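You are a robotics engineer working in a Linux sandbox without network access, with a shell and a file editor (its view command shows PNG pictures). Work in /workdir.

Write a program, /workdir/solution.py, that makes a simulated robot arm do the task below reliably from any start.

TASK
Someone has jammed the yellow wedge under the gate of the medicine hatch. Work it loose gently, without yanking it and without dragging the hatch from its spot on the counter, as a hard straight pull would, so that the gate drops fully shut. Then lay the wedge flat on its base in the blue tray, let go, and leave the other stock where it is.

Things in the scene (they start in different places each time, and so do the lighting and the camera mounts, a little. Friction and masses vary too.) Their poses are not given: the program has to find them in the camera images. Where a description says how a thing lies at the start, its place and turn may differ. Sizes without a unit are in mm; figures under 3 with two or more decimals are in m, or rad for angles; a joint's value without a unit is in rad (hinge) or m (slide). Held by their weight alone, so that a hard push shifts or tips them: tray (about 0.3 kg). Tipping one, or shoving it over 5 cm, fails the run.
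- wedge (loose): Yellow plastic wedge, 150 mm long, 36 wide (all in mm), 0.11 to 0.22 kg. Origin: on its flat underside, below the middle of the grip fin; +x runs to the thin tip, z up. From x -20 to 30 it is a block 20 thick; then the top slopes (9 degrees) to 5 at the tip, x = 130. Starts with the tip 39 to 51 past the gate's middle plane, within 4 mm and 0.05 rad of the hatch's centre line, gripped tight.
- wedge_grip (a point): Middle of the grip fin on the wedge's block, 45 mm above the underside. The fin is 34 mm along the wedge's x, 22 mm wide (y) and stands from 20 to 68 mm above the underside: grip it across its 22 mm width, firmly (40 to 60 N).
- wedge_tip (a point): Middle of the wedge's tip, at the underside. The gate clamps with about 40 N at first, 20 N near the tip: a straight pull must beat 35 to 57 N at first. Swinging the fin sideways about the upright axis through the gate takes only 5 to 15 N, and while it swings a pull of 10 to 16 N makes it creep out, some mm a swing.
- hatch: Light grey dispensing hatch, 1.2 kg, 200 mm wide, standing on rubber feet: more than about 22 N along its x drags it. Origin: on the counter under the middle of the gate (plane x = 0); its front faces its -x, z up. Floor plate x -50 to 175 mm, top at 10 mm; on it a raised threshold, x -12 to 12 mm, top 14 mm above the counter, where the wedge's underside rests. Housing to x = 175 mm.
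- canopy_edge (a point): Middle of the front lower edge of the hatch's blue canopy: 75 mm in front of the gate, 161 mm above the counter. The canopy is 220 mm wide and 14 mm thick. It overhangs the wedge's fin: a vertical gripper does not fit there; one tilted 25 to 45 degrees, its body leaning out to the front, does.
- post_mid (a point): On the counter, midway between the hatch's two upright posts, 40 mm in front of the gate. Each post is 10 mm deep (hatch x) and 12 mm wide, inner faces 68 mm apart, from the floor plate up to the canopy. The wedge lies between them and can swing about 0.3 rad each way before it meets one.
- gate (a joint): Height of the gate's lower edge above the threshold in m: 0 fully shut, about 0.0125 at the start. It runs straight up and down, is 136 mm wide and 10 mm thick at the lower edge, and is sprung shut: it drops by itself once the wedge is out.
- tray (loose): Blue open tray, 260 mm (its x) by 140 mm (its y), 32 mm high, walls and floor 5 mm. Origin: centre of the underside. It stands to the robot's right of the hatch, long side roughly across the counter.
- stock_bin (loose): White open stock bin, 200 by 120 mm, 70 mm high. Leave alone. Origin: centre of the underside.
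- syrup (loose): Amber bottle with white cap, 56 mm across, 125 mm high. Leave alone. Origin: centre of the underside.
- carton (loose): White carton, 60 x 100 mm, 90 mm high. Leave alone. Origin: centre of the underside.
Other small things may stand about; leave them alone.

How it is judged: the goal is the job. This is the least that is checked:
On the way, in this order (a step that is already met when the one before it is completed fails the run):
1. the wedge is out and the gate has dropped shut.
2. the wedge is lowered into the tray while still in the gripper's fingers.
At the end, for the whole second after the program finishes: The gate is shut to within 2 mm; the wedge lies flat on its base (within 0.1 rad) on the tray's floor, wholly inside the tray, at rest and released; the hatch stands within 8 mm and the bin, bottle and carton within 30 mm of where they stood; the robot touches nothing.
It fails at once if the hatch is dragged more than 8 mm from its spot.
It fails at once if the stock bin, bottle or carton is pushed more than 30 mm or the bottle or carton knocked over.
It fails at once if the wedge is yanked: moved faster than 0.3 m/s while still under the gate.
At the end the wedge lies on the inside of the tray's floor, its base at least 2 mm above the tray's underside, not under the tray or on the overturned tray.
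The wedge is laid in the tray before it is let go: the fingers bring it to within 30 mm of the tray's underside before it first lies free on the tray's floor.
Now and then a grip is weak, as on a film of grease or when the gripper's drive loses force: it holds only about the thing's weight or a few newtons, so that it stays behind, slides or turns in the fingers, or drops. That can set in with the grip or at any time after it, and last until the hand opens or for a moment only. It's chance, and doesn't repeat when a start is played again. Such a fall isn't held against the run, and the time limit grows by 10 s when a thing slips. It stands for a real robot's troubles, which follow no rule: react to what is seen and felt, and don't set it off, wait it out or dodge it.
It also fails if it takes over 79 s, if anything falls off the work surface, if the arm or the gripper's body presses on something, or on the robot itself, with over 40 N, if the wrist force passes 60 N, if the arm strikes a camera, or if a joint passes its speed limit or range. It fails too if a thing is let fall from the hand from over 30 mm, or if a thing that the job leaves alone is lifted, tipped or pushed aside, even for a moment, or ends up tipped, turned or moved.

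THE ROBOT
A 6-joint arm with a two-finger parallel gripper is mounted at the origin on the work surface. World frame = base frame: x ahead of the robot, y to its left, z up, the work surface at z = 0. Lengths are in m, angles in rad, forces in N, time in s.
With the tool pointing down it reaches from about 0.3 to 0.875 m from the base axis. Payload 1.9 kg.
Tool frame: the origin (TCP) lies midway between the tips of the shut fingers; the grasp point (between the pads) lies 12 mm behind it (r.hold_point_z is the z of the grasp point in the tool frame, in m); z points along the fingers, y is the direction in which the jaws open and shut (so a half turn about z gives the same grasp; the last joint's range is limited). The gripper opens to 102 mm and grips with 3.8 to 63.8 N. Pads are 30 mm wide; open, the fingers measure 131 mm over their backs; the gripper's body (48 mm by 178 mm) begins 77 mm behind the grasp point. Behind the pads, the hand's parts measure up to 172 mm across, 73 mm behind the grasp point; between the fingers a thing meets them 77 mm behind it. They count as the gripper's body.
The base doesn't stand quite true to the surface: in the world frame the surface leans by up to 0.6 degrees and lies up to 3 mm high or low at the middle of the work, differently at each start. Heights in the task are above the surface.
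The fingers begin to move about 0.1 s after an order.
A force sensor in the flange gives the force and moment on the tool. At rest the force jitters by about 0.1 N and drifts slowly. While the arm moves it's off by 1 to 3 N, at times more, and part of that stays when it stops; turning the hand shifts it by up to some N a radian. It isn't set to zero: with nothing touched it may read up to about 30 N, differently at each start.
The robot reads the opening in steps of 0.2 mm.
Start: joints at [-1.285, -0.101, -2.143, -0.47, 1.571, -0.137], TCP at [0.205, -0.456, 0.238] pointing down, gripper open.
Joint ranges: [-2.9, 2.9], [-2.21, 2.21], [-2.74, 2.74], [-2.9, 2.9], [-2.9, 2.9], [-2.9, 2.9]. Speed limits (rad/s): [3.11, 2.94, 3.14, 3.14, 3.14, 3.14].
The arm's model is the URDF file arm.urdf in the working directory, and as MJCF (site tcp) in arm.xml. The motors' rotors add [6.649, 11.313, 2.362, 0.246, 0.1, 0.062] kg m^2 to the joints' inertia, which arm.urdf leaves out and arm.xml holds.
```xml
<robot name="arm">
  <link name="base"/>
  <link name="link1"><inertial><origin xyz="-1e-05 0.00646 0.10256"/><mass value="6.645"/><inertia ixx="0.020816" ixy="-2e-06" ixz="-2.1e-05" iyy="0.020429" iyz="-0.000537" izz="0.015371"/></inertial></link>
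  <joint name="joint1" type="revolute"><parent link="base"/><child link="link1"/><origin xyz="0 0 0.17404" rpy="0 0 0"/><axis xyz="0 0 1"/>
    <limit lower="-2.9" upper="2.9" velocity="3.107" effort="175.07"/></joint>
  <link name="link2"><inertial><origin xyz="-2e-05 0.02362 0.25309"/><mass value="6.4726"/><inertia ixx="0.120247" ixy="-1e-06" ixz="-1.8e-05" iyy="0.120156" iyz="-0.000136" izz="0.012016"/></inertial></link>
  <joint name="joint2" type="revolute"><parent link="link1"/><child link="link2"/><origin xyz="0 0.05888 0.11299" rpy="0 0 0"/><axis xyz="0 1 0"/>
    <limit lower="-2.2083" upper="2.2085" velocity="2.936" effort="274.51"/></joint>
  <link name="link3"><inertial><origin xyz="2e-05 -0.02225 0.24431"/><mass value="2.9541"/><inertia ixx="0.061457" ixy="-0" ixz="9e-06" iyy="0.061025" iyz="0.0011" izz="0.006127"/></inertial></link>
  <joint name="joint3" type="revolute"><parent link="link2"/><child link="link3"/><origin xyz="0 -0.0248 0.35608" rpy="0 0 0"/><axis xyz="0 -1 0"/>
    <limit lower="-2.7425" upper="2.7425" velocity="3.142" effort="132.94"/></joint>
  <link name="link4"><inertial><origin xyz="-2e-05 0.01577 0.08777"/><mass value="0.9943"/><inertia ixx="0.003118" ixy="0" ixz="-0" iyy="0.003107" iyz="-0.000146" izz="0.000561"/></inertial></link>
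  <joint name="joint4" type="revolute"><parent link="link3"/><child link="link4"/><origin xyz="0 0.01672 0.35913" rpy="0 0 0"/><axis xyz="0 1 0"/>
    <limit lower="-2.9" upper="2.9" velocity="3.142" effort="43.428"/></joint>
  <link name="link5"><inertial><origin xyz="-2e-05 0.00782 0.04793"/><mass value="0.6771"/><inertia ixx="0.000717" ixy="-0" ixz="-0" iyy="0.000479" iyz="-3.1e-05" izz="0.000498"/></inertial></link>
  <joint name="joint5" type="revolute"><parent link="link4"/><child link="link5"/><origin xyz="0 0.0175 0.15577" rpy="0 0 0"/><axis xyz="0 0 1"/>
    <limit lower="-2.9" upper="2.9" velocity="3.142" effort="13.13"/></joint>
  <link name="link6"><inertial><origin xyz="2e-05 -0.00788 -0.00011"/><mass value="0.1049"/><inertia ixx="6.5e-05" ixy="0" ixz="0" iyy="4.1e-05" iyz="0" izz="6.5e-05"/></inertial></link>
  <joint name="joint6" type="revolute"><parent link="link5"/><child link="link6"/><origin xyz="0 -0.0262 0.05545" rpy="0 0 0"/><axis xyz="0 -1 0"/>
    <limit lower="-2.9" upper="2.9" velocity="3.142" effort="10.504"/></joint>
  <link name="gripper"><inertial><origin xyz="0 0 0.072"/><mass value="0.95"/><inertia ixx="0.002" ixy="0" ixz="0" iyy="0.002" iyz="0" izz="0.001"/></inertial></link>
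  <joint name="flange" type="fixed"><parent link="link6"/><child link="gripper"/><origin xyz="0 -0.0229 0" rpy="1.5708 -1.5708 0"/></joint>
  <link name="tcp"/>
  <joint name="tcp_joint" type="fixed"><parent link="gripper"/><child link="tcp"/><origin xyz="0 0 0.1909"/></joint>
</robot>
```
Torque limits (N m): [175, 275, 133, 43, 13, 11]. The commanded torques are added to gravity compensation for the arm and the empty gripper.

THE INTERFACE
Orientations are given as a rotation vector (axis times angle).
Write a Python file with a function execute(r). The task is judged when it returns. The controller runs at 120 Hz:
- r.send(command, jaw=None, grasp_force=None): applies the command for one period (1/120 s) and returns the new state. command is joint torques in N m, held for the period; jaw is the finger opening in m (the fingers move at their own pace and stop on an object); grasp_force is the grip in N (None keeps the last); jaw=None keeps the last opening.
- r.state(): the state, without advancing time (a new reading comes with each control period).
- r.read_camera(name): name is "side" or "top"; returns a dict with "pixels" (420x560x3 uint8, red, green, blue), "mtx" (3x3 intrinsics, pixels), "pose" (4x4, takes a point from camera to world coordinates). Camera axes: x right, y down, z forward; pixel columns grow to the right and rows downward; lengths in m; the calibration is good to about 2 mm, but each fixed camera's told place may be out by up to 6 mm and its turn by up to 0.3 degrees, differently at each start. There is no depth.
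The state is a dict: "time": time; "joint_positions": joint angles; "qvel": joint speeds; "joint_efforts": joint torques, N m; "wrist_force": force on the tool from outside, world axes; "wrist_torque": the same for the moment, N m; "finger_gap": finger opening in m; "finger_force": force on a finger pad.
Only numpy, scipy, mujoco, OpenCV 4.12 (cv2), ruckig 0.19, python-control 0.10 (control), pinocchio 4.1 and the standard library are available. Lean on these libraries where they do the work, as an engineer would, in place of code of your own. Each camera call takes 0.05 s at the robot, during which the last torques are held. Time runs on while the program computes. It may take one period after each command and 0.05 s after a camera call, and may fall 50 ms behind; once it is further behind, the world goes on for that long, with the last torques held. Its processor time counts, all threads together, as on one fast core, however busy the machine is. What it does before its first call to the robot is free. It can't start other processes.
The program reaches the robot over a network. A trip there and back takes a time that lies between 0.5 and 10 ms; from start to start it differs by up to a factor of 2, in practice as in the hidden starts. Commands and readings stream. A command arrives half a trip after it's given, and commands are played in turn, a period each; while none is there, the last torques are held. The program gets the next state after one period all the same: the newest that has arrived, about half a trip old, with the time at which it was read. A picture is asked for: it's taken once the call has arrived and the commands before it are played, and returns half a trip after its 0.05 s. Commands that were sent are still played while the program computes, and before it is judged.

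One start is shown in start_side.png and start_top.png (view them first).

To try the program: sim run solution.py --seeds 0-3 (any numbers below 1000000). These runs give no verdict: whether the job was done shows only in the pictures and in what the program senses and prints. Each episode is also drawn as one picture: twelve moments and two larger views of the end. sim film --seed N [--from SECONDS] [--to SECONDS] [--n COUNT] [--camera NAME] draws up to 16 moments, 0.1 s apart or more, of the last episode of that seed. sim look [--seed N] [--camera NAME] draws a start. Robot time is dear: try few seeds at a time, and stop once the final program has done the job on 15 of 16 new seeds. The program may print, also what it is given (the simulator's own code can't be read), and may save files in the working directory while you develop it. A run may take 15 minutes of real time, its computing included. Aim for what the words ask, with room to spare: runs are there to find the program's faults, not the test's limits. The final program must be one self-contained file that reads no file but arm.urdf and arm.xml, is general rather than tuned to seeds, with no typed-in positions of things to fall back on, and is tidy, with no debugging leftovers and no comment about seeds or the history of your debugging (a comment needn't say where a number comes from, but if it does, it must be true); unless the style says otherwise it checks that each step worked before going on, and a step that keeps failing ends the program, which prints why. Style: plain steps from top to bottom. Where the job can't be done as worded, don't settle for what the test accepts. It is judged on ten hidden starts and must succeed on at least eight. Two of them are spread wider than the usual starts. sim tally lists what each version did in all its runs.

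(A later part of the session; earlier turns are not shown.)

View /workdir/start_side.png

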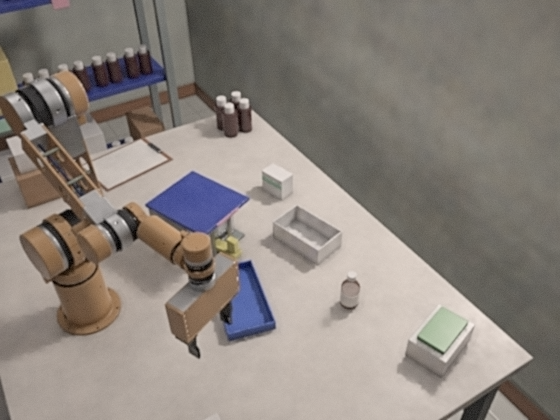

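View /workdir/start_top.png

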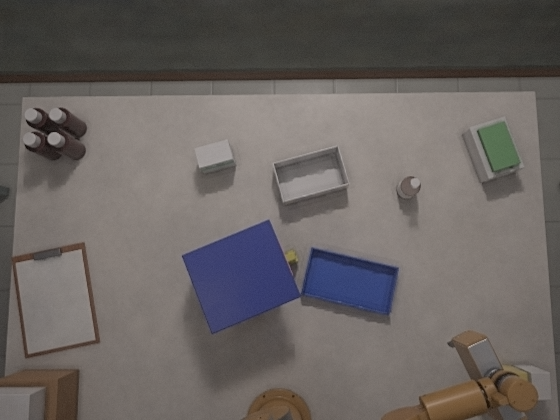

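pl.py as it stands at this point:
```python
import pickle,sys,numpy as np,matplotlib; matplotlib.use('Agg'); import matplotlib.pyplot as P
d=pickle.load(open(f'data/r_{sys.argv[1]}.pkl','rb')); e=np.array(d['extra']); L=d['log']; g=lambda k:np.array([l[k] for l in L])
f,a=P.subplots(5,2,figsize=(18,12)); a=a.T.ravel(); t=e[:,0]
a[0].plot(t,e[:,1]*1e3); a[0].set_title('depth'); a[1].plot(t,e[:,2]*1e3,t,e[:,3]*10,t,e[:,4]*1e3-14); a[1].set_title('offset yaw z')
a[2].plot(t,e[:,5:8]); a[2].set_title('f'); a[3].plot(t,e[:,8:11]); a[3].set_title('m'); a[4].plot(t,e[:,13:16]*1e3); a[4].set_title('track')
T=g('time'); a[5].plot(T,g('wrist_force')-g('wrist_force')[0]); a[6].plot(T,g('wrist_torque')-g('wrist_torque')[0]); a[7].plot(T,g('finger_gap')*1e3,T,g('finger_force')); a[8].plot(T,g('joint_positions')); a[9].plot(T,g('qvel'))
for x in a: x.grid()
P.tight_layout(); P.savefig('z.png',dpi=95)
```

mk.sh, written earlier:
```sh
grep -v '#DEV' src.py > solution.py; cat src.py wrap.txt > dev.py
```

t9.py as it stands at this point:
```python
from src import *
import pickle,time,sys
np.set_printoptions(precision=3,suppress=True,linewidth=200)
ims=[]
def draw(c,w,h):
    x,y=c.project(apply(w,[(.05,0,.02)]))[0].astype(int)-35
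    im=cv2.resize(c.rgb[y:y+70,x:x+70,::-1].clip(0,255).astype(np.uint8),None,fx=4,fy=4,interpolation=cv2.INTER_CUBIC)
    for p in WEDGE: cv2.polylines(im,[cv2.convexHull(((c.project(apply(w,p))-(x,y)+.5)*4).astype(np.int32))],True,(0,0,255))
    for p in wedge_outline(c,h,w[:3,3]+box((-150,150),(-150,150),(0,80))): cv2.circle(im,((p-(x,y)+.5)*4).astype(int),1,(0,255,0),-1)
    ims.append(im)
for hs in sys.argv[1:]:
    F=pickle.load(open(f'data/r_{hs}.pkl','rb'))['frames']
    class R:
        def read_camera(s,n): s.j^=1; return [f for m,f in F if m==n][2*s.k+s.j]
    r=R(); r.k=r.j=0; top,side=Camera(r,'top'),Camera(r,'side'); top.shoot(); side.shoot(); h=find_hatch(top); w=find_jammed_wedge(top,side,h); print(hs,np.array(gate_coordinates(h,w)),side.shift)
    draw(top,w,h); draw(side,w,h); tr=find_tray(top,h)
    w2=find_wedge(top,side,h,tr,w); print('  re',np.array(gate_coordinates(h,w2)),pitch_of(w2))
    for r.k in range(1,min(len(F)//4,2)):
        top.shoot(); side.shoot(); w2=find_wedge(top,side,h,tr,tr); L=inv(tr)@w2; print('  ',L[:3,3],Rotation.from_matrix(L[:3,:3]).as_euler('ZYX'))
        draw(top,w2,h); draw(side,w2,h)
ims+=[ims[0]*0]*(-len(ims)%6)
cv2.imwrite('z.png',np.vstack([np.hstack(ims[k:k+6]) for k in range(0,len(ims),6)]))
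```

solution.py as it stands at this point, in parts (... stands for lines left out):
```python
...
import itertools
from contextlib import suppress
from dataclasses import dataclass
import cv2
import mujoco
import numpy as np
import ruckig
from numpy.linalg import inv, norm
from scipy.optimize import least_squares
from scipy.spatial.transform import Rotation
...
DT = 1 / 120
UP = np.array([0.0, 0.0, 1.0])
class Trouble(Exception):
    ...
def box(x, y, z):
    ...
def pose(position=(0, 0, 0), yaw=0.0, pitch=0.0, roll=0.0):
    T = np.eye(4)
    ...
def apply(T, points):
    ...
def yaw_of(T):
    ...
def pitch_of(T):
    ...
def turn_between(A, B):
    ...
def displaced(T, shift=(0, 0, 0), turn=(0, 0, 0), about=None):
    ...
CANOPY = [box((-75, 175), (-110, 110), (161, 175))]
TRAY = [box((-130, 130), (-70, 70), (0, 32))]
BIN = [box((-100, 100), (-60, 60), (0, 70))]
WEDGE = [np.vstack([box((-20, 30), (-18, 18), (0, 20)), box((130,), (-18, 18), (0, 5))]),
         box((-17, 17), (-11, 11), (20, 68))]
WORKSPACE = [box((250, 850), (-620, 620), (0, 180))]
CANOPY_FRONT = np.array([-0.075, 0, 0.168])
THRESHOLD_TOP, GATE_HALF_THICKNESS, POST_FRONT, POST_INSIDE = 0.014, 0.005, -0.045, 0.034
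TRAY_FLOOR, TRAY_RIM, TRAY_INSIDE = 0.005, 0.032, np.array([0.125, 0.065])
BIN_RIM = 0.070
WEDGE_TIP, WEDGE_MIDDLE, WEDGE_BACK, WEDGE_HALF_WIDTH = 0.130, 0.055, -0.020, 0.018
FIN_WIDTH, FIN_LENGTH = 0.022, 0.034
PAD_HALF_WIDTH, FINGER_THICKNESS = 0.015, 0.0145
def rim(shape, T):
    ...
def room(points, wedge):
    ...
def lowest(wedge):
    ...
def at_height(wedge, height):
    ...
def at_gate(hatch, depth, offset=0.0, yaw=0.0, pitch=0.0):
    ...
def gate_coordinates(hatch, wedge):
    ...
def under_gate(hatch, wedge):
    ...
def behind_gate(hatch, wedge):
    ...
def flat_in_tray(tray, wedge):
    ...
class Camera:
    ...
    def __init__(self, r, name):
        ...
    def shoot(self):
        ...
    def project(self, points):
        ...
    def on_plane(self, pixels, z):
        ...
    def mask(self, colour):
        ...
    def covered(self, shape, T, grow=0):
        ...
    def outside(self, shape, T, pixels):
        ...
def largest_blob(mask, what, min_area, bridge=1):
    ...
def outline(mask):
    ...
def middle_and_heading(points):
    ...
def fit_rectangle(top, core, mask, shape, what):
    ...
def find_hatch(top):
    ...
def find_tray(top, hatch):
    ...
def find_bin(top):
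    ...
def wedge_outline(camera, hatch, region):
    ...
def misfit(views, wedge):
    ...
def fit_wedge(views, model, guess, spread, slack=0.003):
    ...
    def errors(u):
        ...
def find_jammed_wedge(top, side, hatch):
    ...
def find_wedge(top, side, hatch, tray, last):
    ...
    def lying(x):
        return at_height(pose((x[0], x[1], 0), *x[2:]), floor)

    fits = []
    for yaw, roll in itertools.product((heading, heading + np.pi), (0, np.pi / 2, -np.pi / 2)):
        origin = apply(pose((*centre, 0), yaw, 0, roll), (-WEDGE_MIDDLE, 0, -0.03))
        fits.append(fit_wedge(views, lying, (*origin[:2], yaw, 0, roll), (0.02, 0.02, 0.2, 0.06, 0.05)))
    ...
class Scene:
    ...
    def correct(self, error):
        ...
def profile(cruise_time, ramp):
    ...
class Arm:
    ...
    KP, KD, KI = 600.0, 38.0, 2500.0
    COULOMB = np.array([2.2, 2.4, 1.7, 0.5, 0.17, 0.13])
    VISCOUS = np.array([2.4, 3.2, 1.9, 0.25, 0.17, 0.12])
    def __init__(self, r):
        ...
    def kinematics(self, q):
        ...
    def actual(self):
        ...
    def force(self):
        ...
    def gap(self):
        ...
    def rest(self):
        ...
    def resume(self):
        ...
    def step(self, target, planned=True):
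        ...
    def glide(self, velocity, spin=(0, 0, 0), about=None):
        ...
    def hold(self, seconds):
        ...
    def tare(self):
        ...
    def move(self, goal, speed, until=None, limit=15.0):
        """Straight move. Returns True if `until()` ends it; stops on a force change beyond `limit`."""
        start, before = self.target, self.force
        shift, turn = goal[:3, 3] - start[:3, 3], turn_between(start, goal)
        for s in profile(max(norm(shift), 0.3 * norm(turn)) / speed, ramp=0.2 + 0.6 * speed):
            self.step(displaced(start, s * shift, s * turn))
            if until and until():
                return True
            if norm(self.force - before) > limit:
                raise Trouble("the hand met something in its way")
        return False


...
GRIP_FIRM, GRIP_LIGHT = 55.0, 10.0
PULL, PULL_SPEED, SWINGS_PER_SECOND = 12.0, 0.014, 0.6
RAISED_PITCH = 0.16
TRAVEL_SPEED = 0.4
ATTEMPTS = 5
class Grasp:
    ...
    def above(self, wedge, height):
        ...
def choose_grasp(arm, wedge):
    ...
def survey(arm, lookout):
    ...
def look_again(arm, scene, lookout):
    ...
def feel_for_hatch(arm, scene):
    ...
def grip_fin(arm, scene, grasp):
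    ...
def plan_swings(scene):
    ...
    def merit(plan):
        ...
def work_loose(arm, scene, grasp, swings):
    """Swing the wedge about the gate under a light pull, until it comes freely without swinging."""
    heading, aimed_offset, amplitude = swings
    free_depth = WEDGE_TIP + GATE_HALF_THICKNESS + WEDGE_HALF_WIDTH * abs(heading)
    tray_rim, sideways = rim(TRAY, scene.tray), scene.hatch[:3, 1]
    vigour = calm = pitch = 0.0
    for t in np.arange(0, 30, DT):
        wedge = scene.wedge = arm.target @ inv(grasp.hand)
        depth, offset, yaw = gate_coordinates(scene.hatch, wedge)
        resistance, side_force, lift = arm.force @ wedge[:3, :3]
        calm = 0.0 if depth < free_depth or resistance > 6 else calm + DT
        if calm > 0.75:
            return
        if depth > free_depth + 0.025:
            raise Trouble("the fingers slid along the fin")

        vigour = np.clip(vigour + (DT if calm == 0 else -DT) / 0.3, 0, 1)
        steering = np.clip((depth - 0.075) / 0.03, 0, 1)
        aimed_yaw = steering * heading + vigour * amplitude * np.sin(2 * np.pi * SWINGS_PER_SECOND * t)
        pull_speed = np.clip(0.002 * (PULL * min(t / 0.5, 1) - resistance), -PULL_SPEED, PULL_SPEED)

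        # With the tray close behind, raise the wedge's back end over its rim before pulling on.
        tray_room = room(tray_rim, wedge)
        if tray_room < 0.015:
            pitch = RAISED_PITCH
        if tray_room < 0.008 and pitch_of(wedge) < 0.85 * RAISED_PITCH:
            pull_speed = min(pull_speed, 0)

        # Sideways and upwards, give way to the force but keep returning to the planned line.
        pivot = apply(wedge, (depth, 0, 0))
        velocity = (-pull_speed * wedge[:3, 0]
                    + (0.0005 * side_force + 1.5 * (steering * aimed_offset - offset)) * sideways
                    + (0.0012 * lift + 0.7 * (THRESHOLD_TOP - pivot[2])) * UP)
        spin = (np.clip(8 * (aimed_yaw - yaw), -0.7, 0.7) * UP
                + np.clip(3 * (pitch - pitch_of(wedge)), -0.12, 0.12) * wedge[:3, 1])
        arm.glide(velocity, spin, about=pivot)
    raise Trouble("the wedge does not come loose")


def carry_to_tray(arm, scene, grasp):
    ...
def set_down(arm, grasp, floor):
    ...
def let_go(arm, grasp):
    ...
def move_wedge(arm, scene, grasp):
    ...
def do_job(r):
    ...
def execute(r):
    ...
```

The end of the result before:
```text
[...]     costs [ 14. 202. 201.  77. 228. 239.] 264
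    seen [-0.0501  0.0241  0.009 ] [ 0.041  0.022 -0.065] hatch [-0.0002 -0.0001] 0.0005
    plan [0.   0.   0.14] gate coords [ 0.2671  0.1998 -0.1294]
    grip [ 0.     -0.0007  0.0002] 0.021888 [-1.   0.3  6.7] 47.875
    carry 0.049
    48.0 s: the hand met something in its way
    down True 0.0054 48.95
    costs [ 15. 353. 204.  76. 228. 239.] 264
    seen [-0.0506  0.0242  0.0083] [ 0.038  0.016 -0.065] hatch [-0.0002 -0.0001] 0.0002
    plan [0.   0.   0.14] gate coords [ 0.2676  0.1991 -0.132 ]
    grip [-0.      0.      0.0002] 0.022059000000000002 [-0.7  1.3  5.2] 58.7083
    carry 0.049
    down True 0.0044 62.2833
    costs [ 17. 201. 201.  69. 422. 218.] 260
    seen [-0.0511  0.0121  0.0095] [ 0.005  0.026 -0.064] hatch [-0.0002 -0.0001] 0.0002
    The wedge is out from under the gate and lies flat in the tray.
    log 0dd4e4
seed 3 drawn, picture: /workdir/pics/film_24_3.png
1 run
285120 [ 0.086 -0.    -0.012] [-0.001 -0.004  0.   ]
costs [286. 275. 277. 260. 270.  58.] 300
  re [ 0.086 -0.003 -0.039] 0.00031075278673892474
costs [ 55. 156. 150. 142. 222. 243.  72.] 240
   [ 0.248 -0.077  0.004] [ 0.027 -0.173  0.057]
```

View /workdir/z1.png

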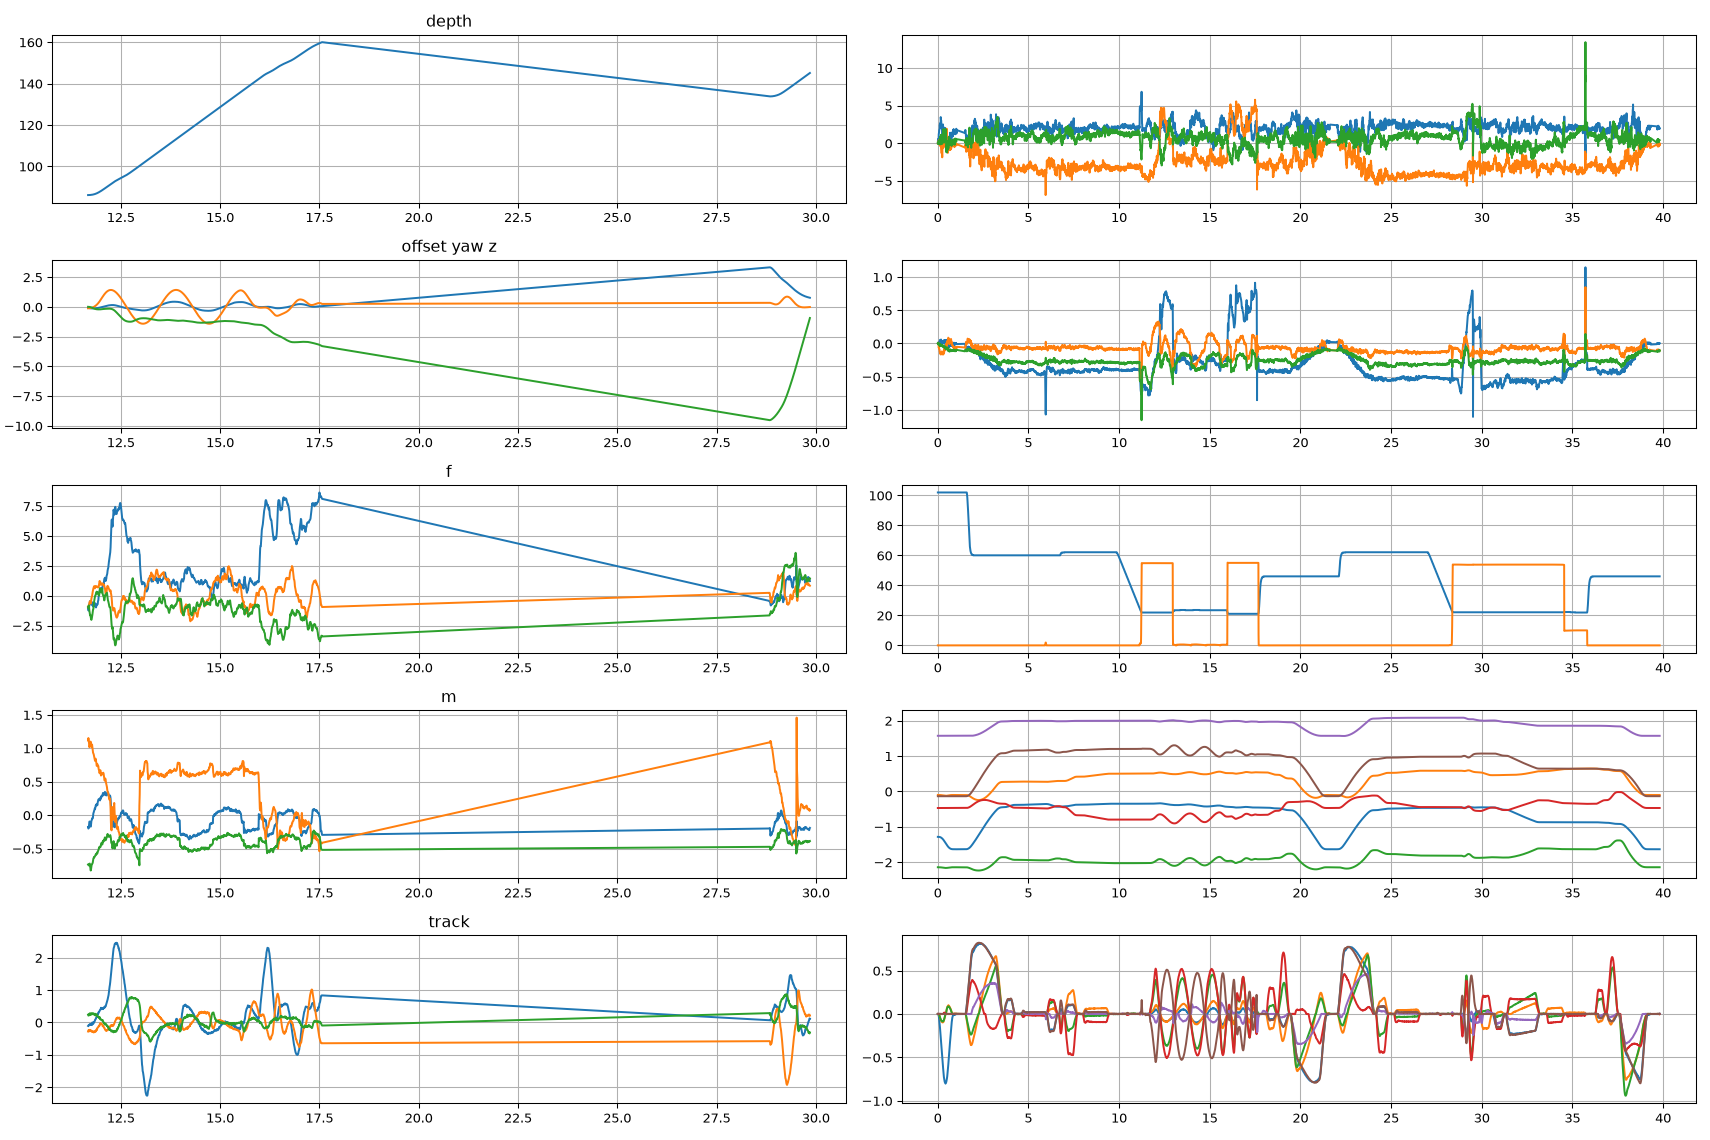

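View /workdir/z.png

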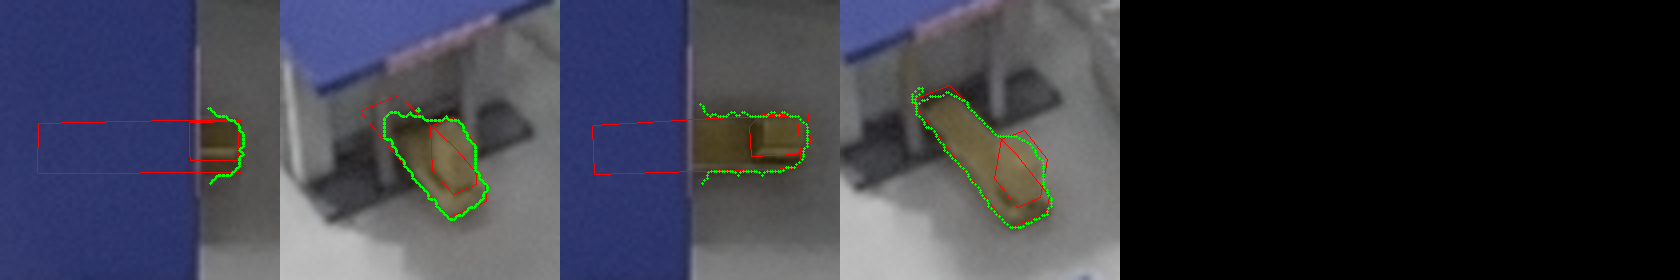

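```bash
cd /workdir; python - <<'E'
s=open('src.py').read()
def rep(a,b):
    global s
    assert a in s,a
    s=s.replace(a,b)
rep("if norm(self.force - before) > limit:","if min(norm(self.force), norm(self.force - before)) > limit:")
rep("stops on a force change beyond `limit`","stops if a force beyond `limit` builds up")
rep("        fits.append(fit_wedge(views, lying, (*origin[:2], yaw, 0, roll), (0.02, 0.02, 0.2, 0.06, 0.05)))","        spread = (0.02, 0.02, 0.2, 0.05, 0.05 if roll else 0.02)\n        fits.append(fit_wedge(views, lying, (*origin[:2], yaw, 0, roll), spread))")
rep("(THRESHOLD_TOP - pivot[2])","(level - pivot[2])")
rep("    vigour = calm = pitch = 0.0\n","    level = apply(scene.wedge, (gate_coordinates(scene.hatch, scene.wedge)[0], 0, 0))[2]\n    vigour = calm = pitch = 0.0\n")
open('src.py','w').write(s)
E
sh mk.sh; sim run dev.py --seeds 50,97,84,124,80,62 | tee o.txt
cat > df.py <<'E'
import pickle,sys,cv2,numpy as np
ims=[]
for hs in sys.argv[1:]:
    F=[f['pixels'].astype(np.float32) for n,f in pickle.load(open(f'data/r_{hs}.pkl','rb'))['frames'] if n=='top']
    a,b=(F[0]+F[1])/2,(F[-1]+F[-2])/2
    ims.append(np.hstack([b[110:330,130:450,::-1],(128+4*(b-a))[110:330,130:450,::-1]]).clip(0,255).astype(np.uint8))
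ims+=[ims[0]*0]*(-len(ims)%2)
cv2.imwrite('z.png',cv2.resize(np.vstack([np.hstack(ims[k:k+2]) for k in range(0,len(ims),2)]),None,fx=1.4,fy=1.4))
E
python df.py $(awk '$1=="log"{print $2}' o.txt)
```

View /workdir/z.png

```text
seed 50: ran (31.23 s, 0.68 s of it while the program computed)
  peaks (forces smoothed over 0.04 s; joint_speed as a share of its limit): {'wrist_N': 22.23, 'joint_speed': 0.3}
  printed:
    touch 0.0044 side [-0.0026  0.0003  0.    ]
    plan [-0.33  -0.012  0.06 ] gate coords [ 0.0829 -0.0001  0.0083]
    grip [-0.0007 -0.0058  0.0004] 0.022401 [ 4.5 -3.9  3.1] 12.525
    out 0.1533 18.7833
    carry 0.08700000000000001
    down True 0.001 25.5917
    costs [ 10. 180. 173.  63. 199. 216.] 254
    seen [-0.0458  0.0137  0.0051] [ 0.003  0.    -0.002] hatch [ 0.0015 -0.    ] -0.0003
    The wedge is out from under the gate and lies flat in the tray.
    log 40b4d1
seed 97: ran (32.49 s, 0.73 s of it while the program computed)
  peaks (forces smoothed over 0.04 s; joint_speed as a share of its limit): {'wrist_N': 11.3, 'joint_speed': 0.32}
  printed:
    touch 0.0004 side [-0.0131  0.0014  0.    ]
    plan [-0.33  -0.012  0.06 ] gate coords [ 0.0845 -0.0013  0.0069]
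    grip [-0.0002 -0.0004  0.    ] 0.021717 [ 1.6 -0.3 -2.5] 12.2083
    out 0.1541 19.75
    carry 0.08700000000000001
    down True 0.0012 26.775
    costs [ 23. 210. 207. 107. 233. 246.] 256
    seen [-0.0484  0.0114  0.0065] [-0.009  0.01   0.013] hatch [-0.0001  0.    ] -0.0003
    The wedge is out from under the gate and lies flat in the tray.
    log 95fbf3
seed 84: ran (31.07 s, 0.58 s of it while the program computed)
  peaks (forces smoothed over 0.04 s; joint_speed as a share of its limit): {'wrist_N': 7.51, 'joint_speed': 0.32}
  printed:
    touch 0.002 side [-0.0014  0.0005  0.    ]
    plan [0.   0.   0.14] gate coords [ 0.0833 -0.0004 -0.0274]
    grip [-0.0003  0.0014 -0.    ] 0.021888 [ 0.8 -1.5 -0.9] 12.6
    out 0.1454 17.3833
    carry 0.08700000000000001
    down True -0.0005 25.5583
    costs [ 18. 209. 200.  98. 230. 250.] 257
    seen [-0.0473  0.0094  0.0052] [ 0.001 -0.     0.009] hatch [-0.0001 -0.0002] 0.002
    The wedge is out from under the gate and lies flat in the tray.
    log 567c1e
seed 124: ran (32.62 s, 0.48 s of it while the program computed)
  peaks (forces smoothed over 0.04 s; joint_speed as a share of its limit): {'wrist_N': 7.47, 'joint_speed': 0.32}
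  printed:
    touch 0.0038 side [-0.0065 -0.0167  0.    ]
    plan [0.   0.   0.14] gate coords [ 0.0813 -0.0004  0.0008]
    grip [-0.0006  0.007  -0.0002] 0.02223 [ 1.1 -3.8 -0.4] 12.7667
    out 0.1453 17.6667
    carry 0.08700000000000001
    down True -0.0106 26.9
    costs [ 15. 250. 255. 169. 295. 310.] 325
    seen [-0.0488  0.0069  0.0054] [-0.003 -0.009  0.01 ] hatch [-0.0003 -0.0001] 0.0001
    The wedge is out from under the gate and lies flat in the tray.
    log e13f90
seed 80: ran (28.49 s, 0.66 s of it while the program computed)
  peaks (forces smoothed over 0.04 s; joint_speed as a share of its limit): {'wrist_N': 8.69, 'joint_speed': 0.27}
  printed:
    touch -0.0042 side [ 0.0096 -0.0024  0.    ]
    plan [-0.21  -0.007  0.14 ] gate coords [ 0.0886 -0.0002  0.0046]
    grip [-0.0001  0.0012 -0.0001] 0.021888 [ 0.2 -0.3 -3.5] 11.3583
    out 0.1535 17.0917
    carry 0.049
    down True -0.0026 23.075
    costs [ 18. 200. 201. 112. 227. 236.] 264
    seen [-0.046   0.0106  0.0064] [ 0.006  0.006 -0.039] hatch [-0.0005  0.0001] 0.0009
    The wedge is out from under the gate and lies flat in the tray.
    log cdfd77
seed 62: ran (27.65 s, 0.27 s of it while the program computed)
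  peaks (forces smoothed over 0.04 s; joint_speed as a share of its limit): {'wrist_N': 10.0, 'joint_speed': 0.29}
  printed:
    touch 0.0023 side [0.0042 0.0027 0.    ]
    plan [0.   0.   0.14] gate coords [ 0.0813  0.0009 -0.0101]
    grip [-0.0008 -0.0052  0.0004] 0.021888 [ 0.6 -7.7  5.3] 11.75
    out 0.1456 17.3417
    carry 0.049
    down True 0.0032 22.2
    costs [  9. 162. 165.  56. 189. 204.] 257
    seen [-0.0494  0.0153  0.0082] [-0.009  0.025  0.001] hatch [-0.0001 -0.    ] 0.0003
    The wedge is out from under the gate and lies flat in the tray.
    log 88111a
seed 50 drawn, picture: /workdir/pics/film_30_50.png
seed 62 drawn, picture: /workdir/pics/film_30_62.png
seed 80 drawn, picture: /workdir/pics/film_30_80.png
seed 84 drawn, picture: /workdir/pics/film_30_84.png
seed 97 drawn, picture: /workdir/pics/film_30_97.png
seed 124 drawn, picture: /workdir/pics/film_30_124.png
6 run
```

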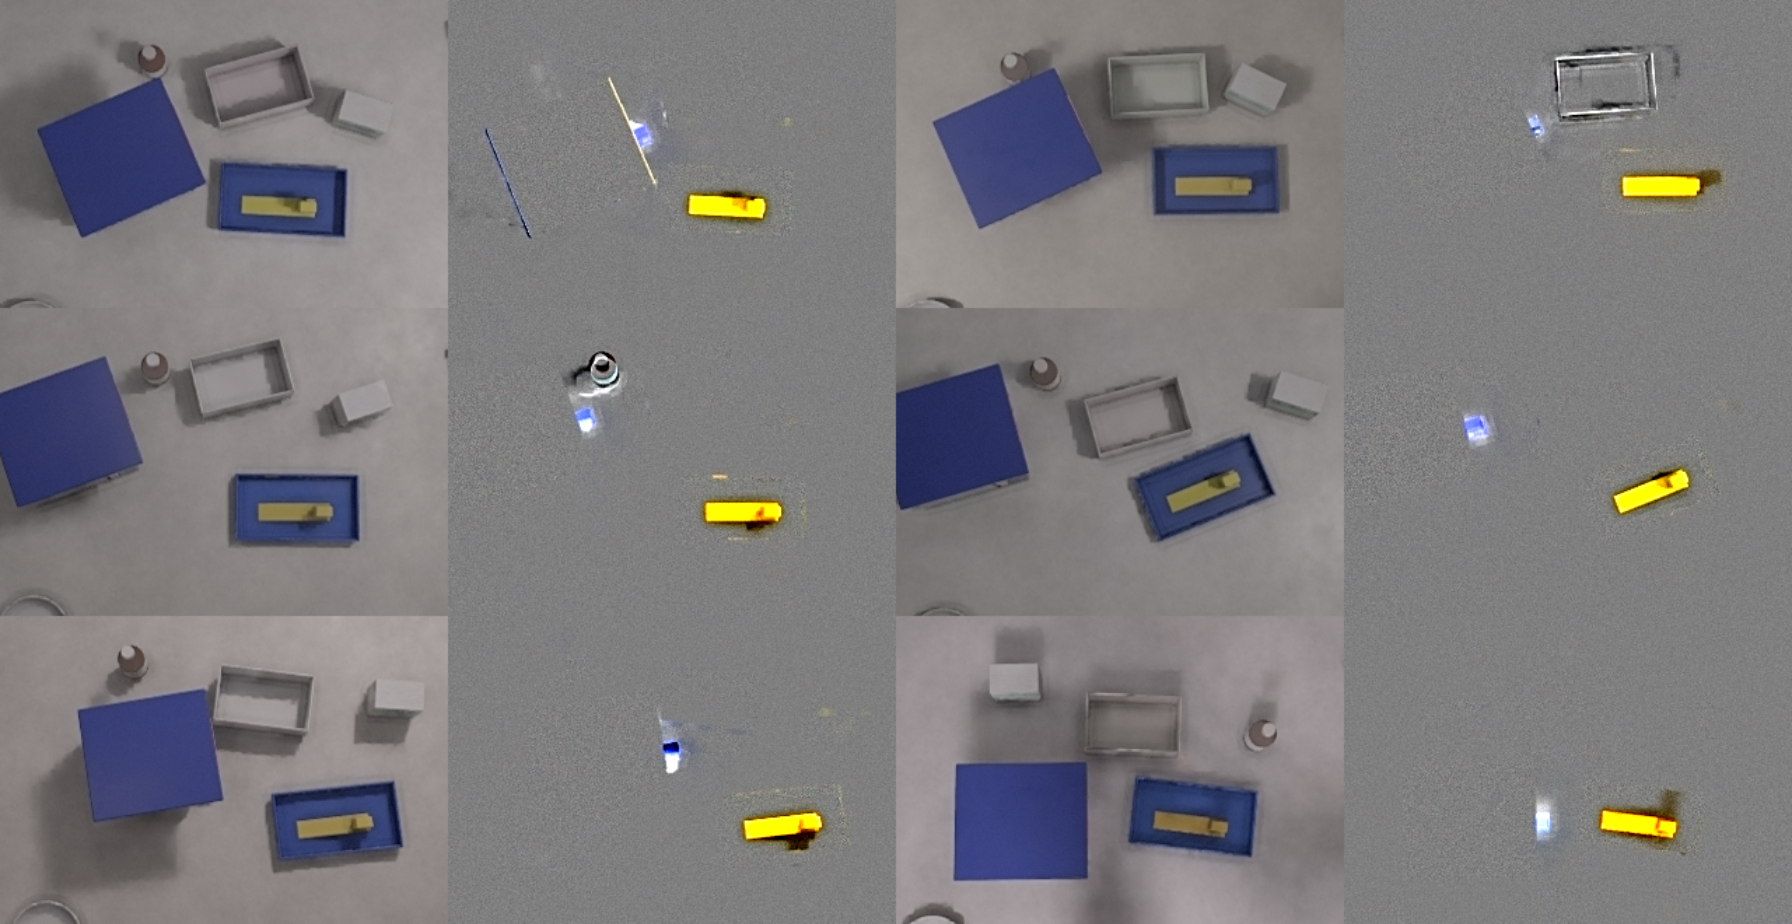

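```bash
cd /workdir; python pl.py 40b4d1; cp z.png z1.png; python pl.py e13f90; cp z.png z2.png; sim film --seed 84 --from 3 --to 20 --n 16 --camera side; python - <<'E'
from src import *
import pickle
np.set_printoptions(precision=4,suppress=True,linewidth=200)
for hs in ('95fbf3','40b4d1','567c1e'):
    F=pickle.load(open(f'data/r_{hs}.pkl','rb'))['frames']
    class R:
        def read_camera(s,n): return [f for m,f in F if m==n][s.k]
    r=R(); top=Camera(r,'top')
    for r.k in (0,-1):
        top.shoot(); h=find_hatch(top); b=find_bin(top); print(hs,h[:2,3],yaw_of(h),apply(inv(h)@b,BIN[0][1::2])[:,:2].ravel(), room(rim(BIN,b),at_gate(h,.142,-.0116,-.27)))
E
```

View /workdir/z1.png

View /workdir/z2.png

```text
picture: /workdir/pics/part_1_84.png
95fbf3 [0.6071 0.0874] 1.9844904846060212 [-0.3711 -0.0344 -0.3306  0.0786 -0.1828 -0.1019 -0.1423  0.011 ] -0.010089375919097232
95fbf3 [0.6074 0.0875] 1.9874832206059474 [-0.3732 -0.0311 -0.3279  0.08   -0.1881 -0.1067 -0.1427  0.0044] -0.004618083104881132
40b4d1 [0.5871 0.0787] 1.9836454448704115 [-0.3589 -0.0812 -0.3417  0.0376 -0.161  -0.1098 -0.1438  0.0089] -0.00693704804579357
40b4d1 [0.5866 0.0801] 1.9840761256857669 [-0.3604 -0.0809 -0.3432  0.0378 -0.1625 -0.1096 -0.1453  0.0091] -0.0067275303674209416
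567c1e [0.6383 0.206 ] 1.929456696598487 [-0.4304 -0.0521 -0.4149  0.0669 -0.2321 -0.0779 -0.2166  0.0411] 0.04924317373607175
567c1e [0.6385 0.206 ] 1.932833078574185 [-0.4305 -0.0504 -0.4147  0.0685 -0.2323 -0.0769 -0.2164  0.0421] 0.04954266108931155
```

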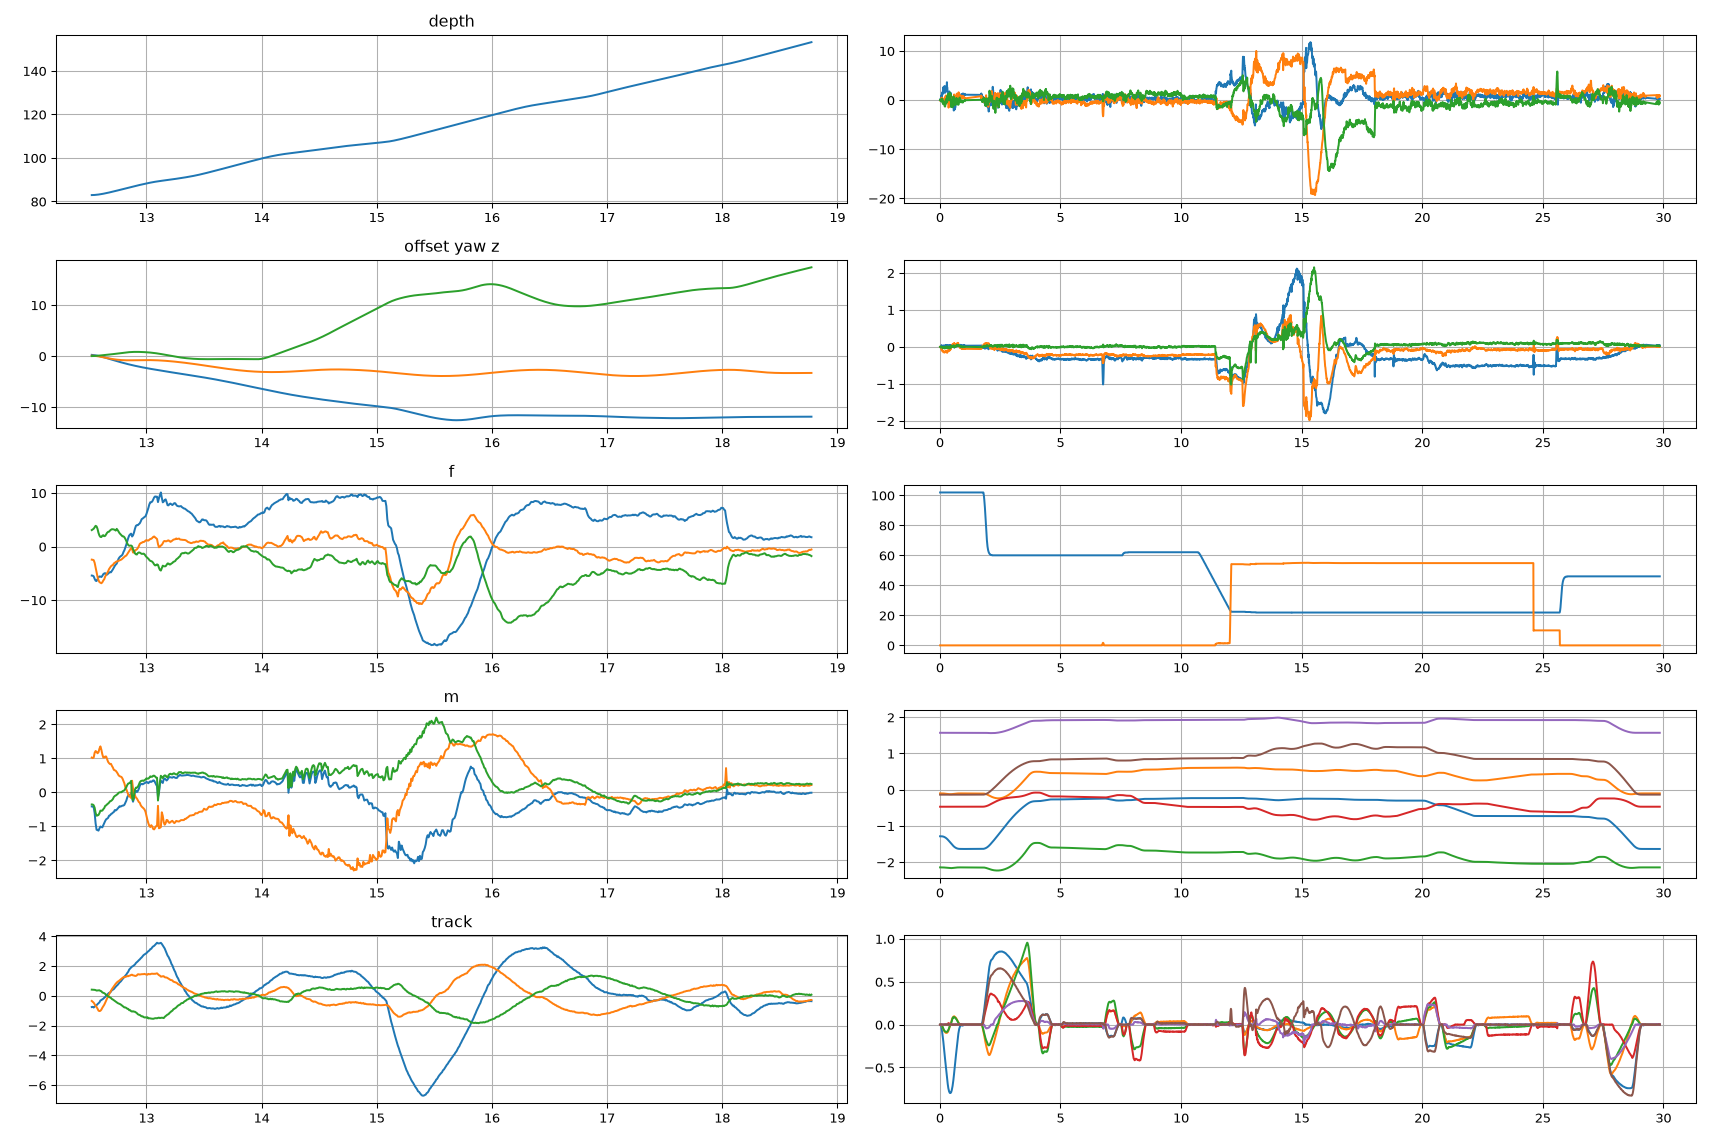

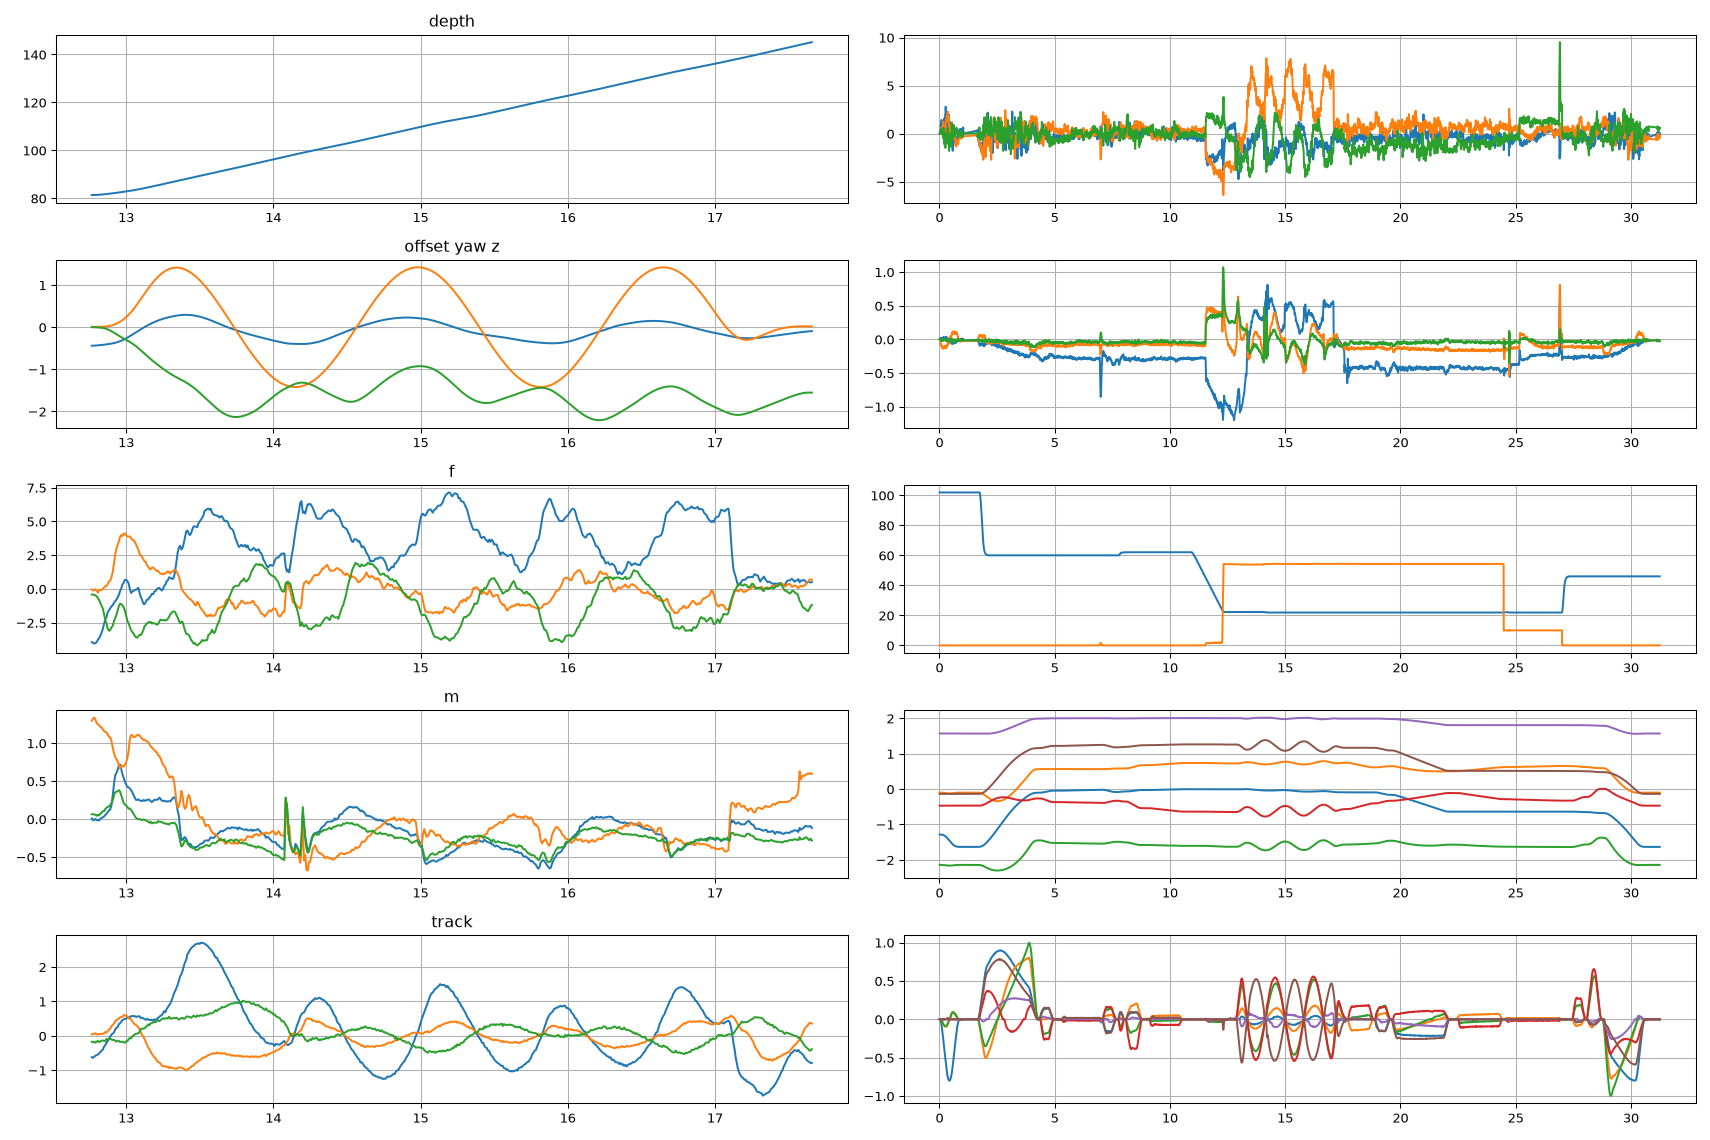

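View /workdir/pics/part_1_84.png

```bash
cd /workdir; python pl.py 567c1e
```

View /workdir/z.png

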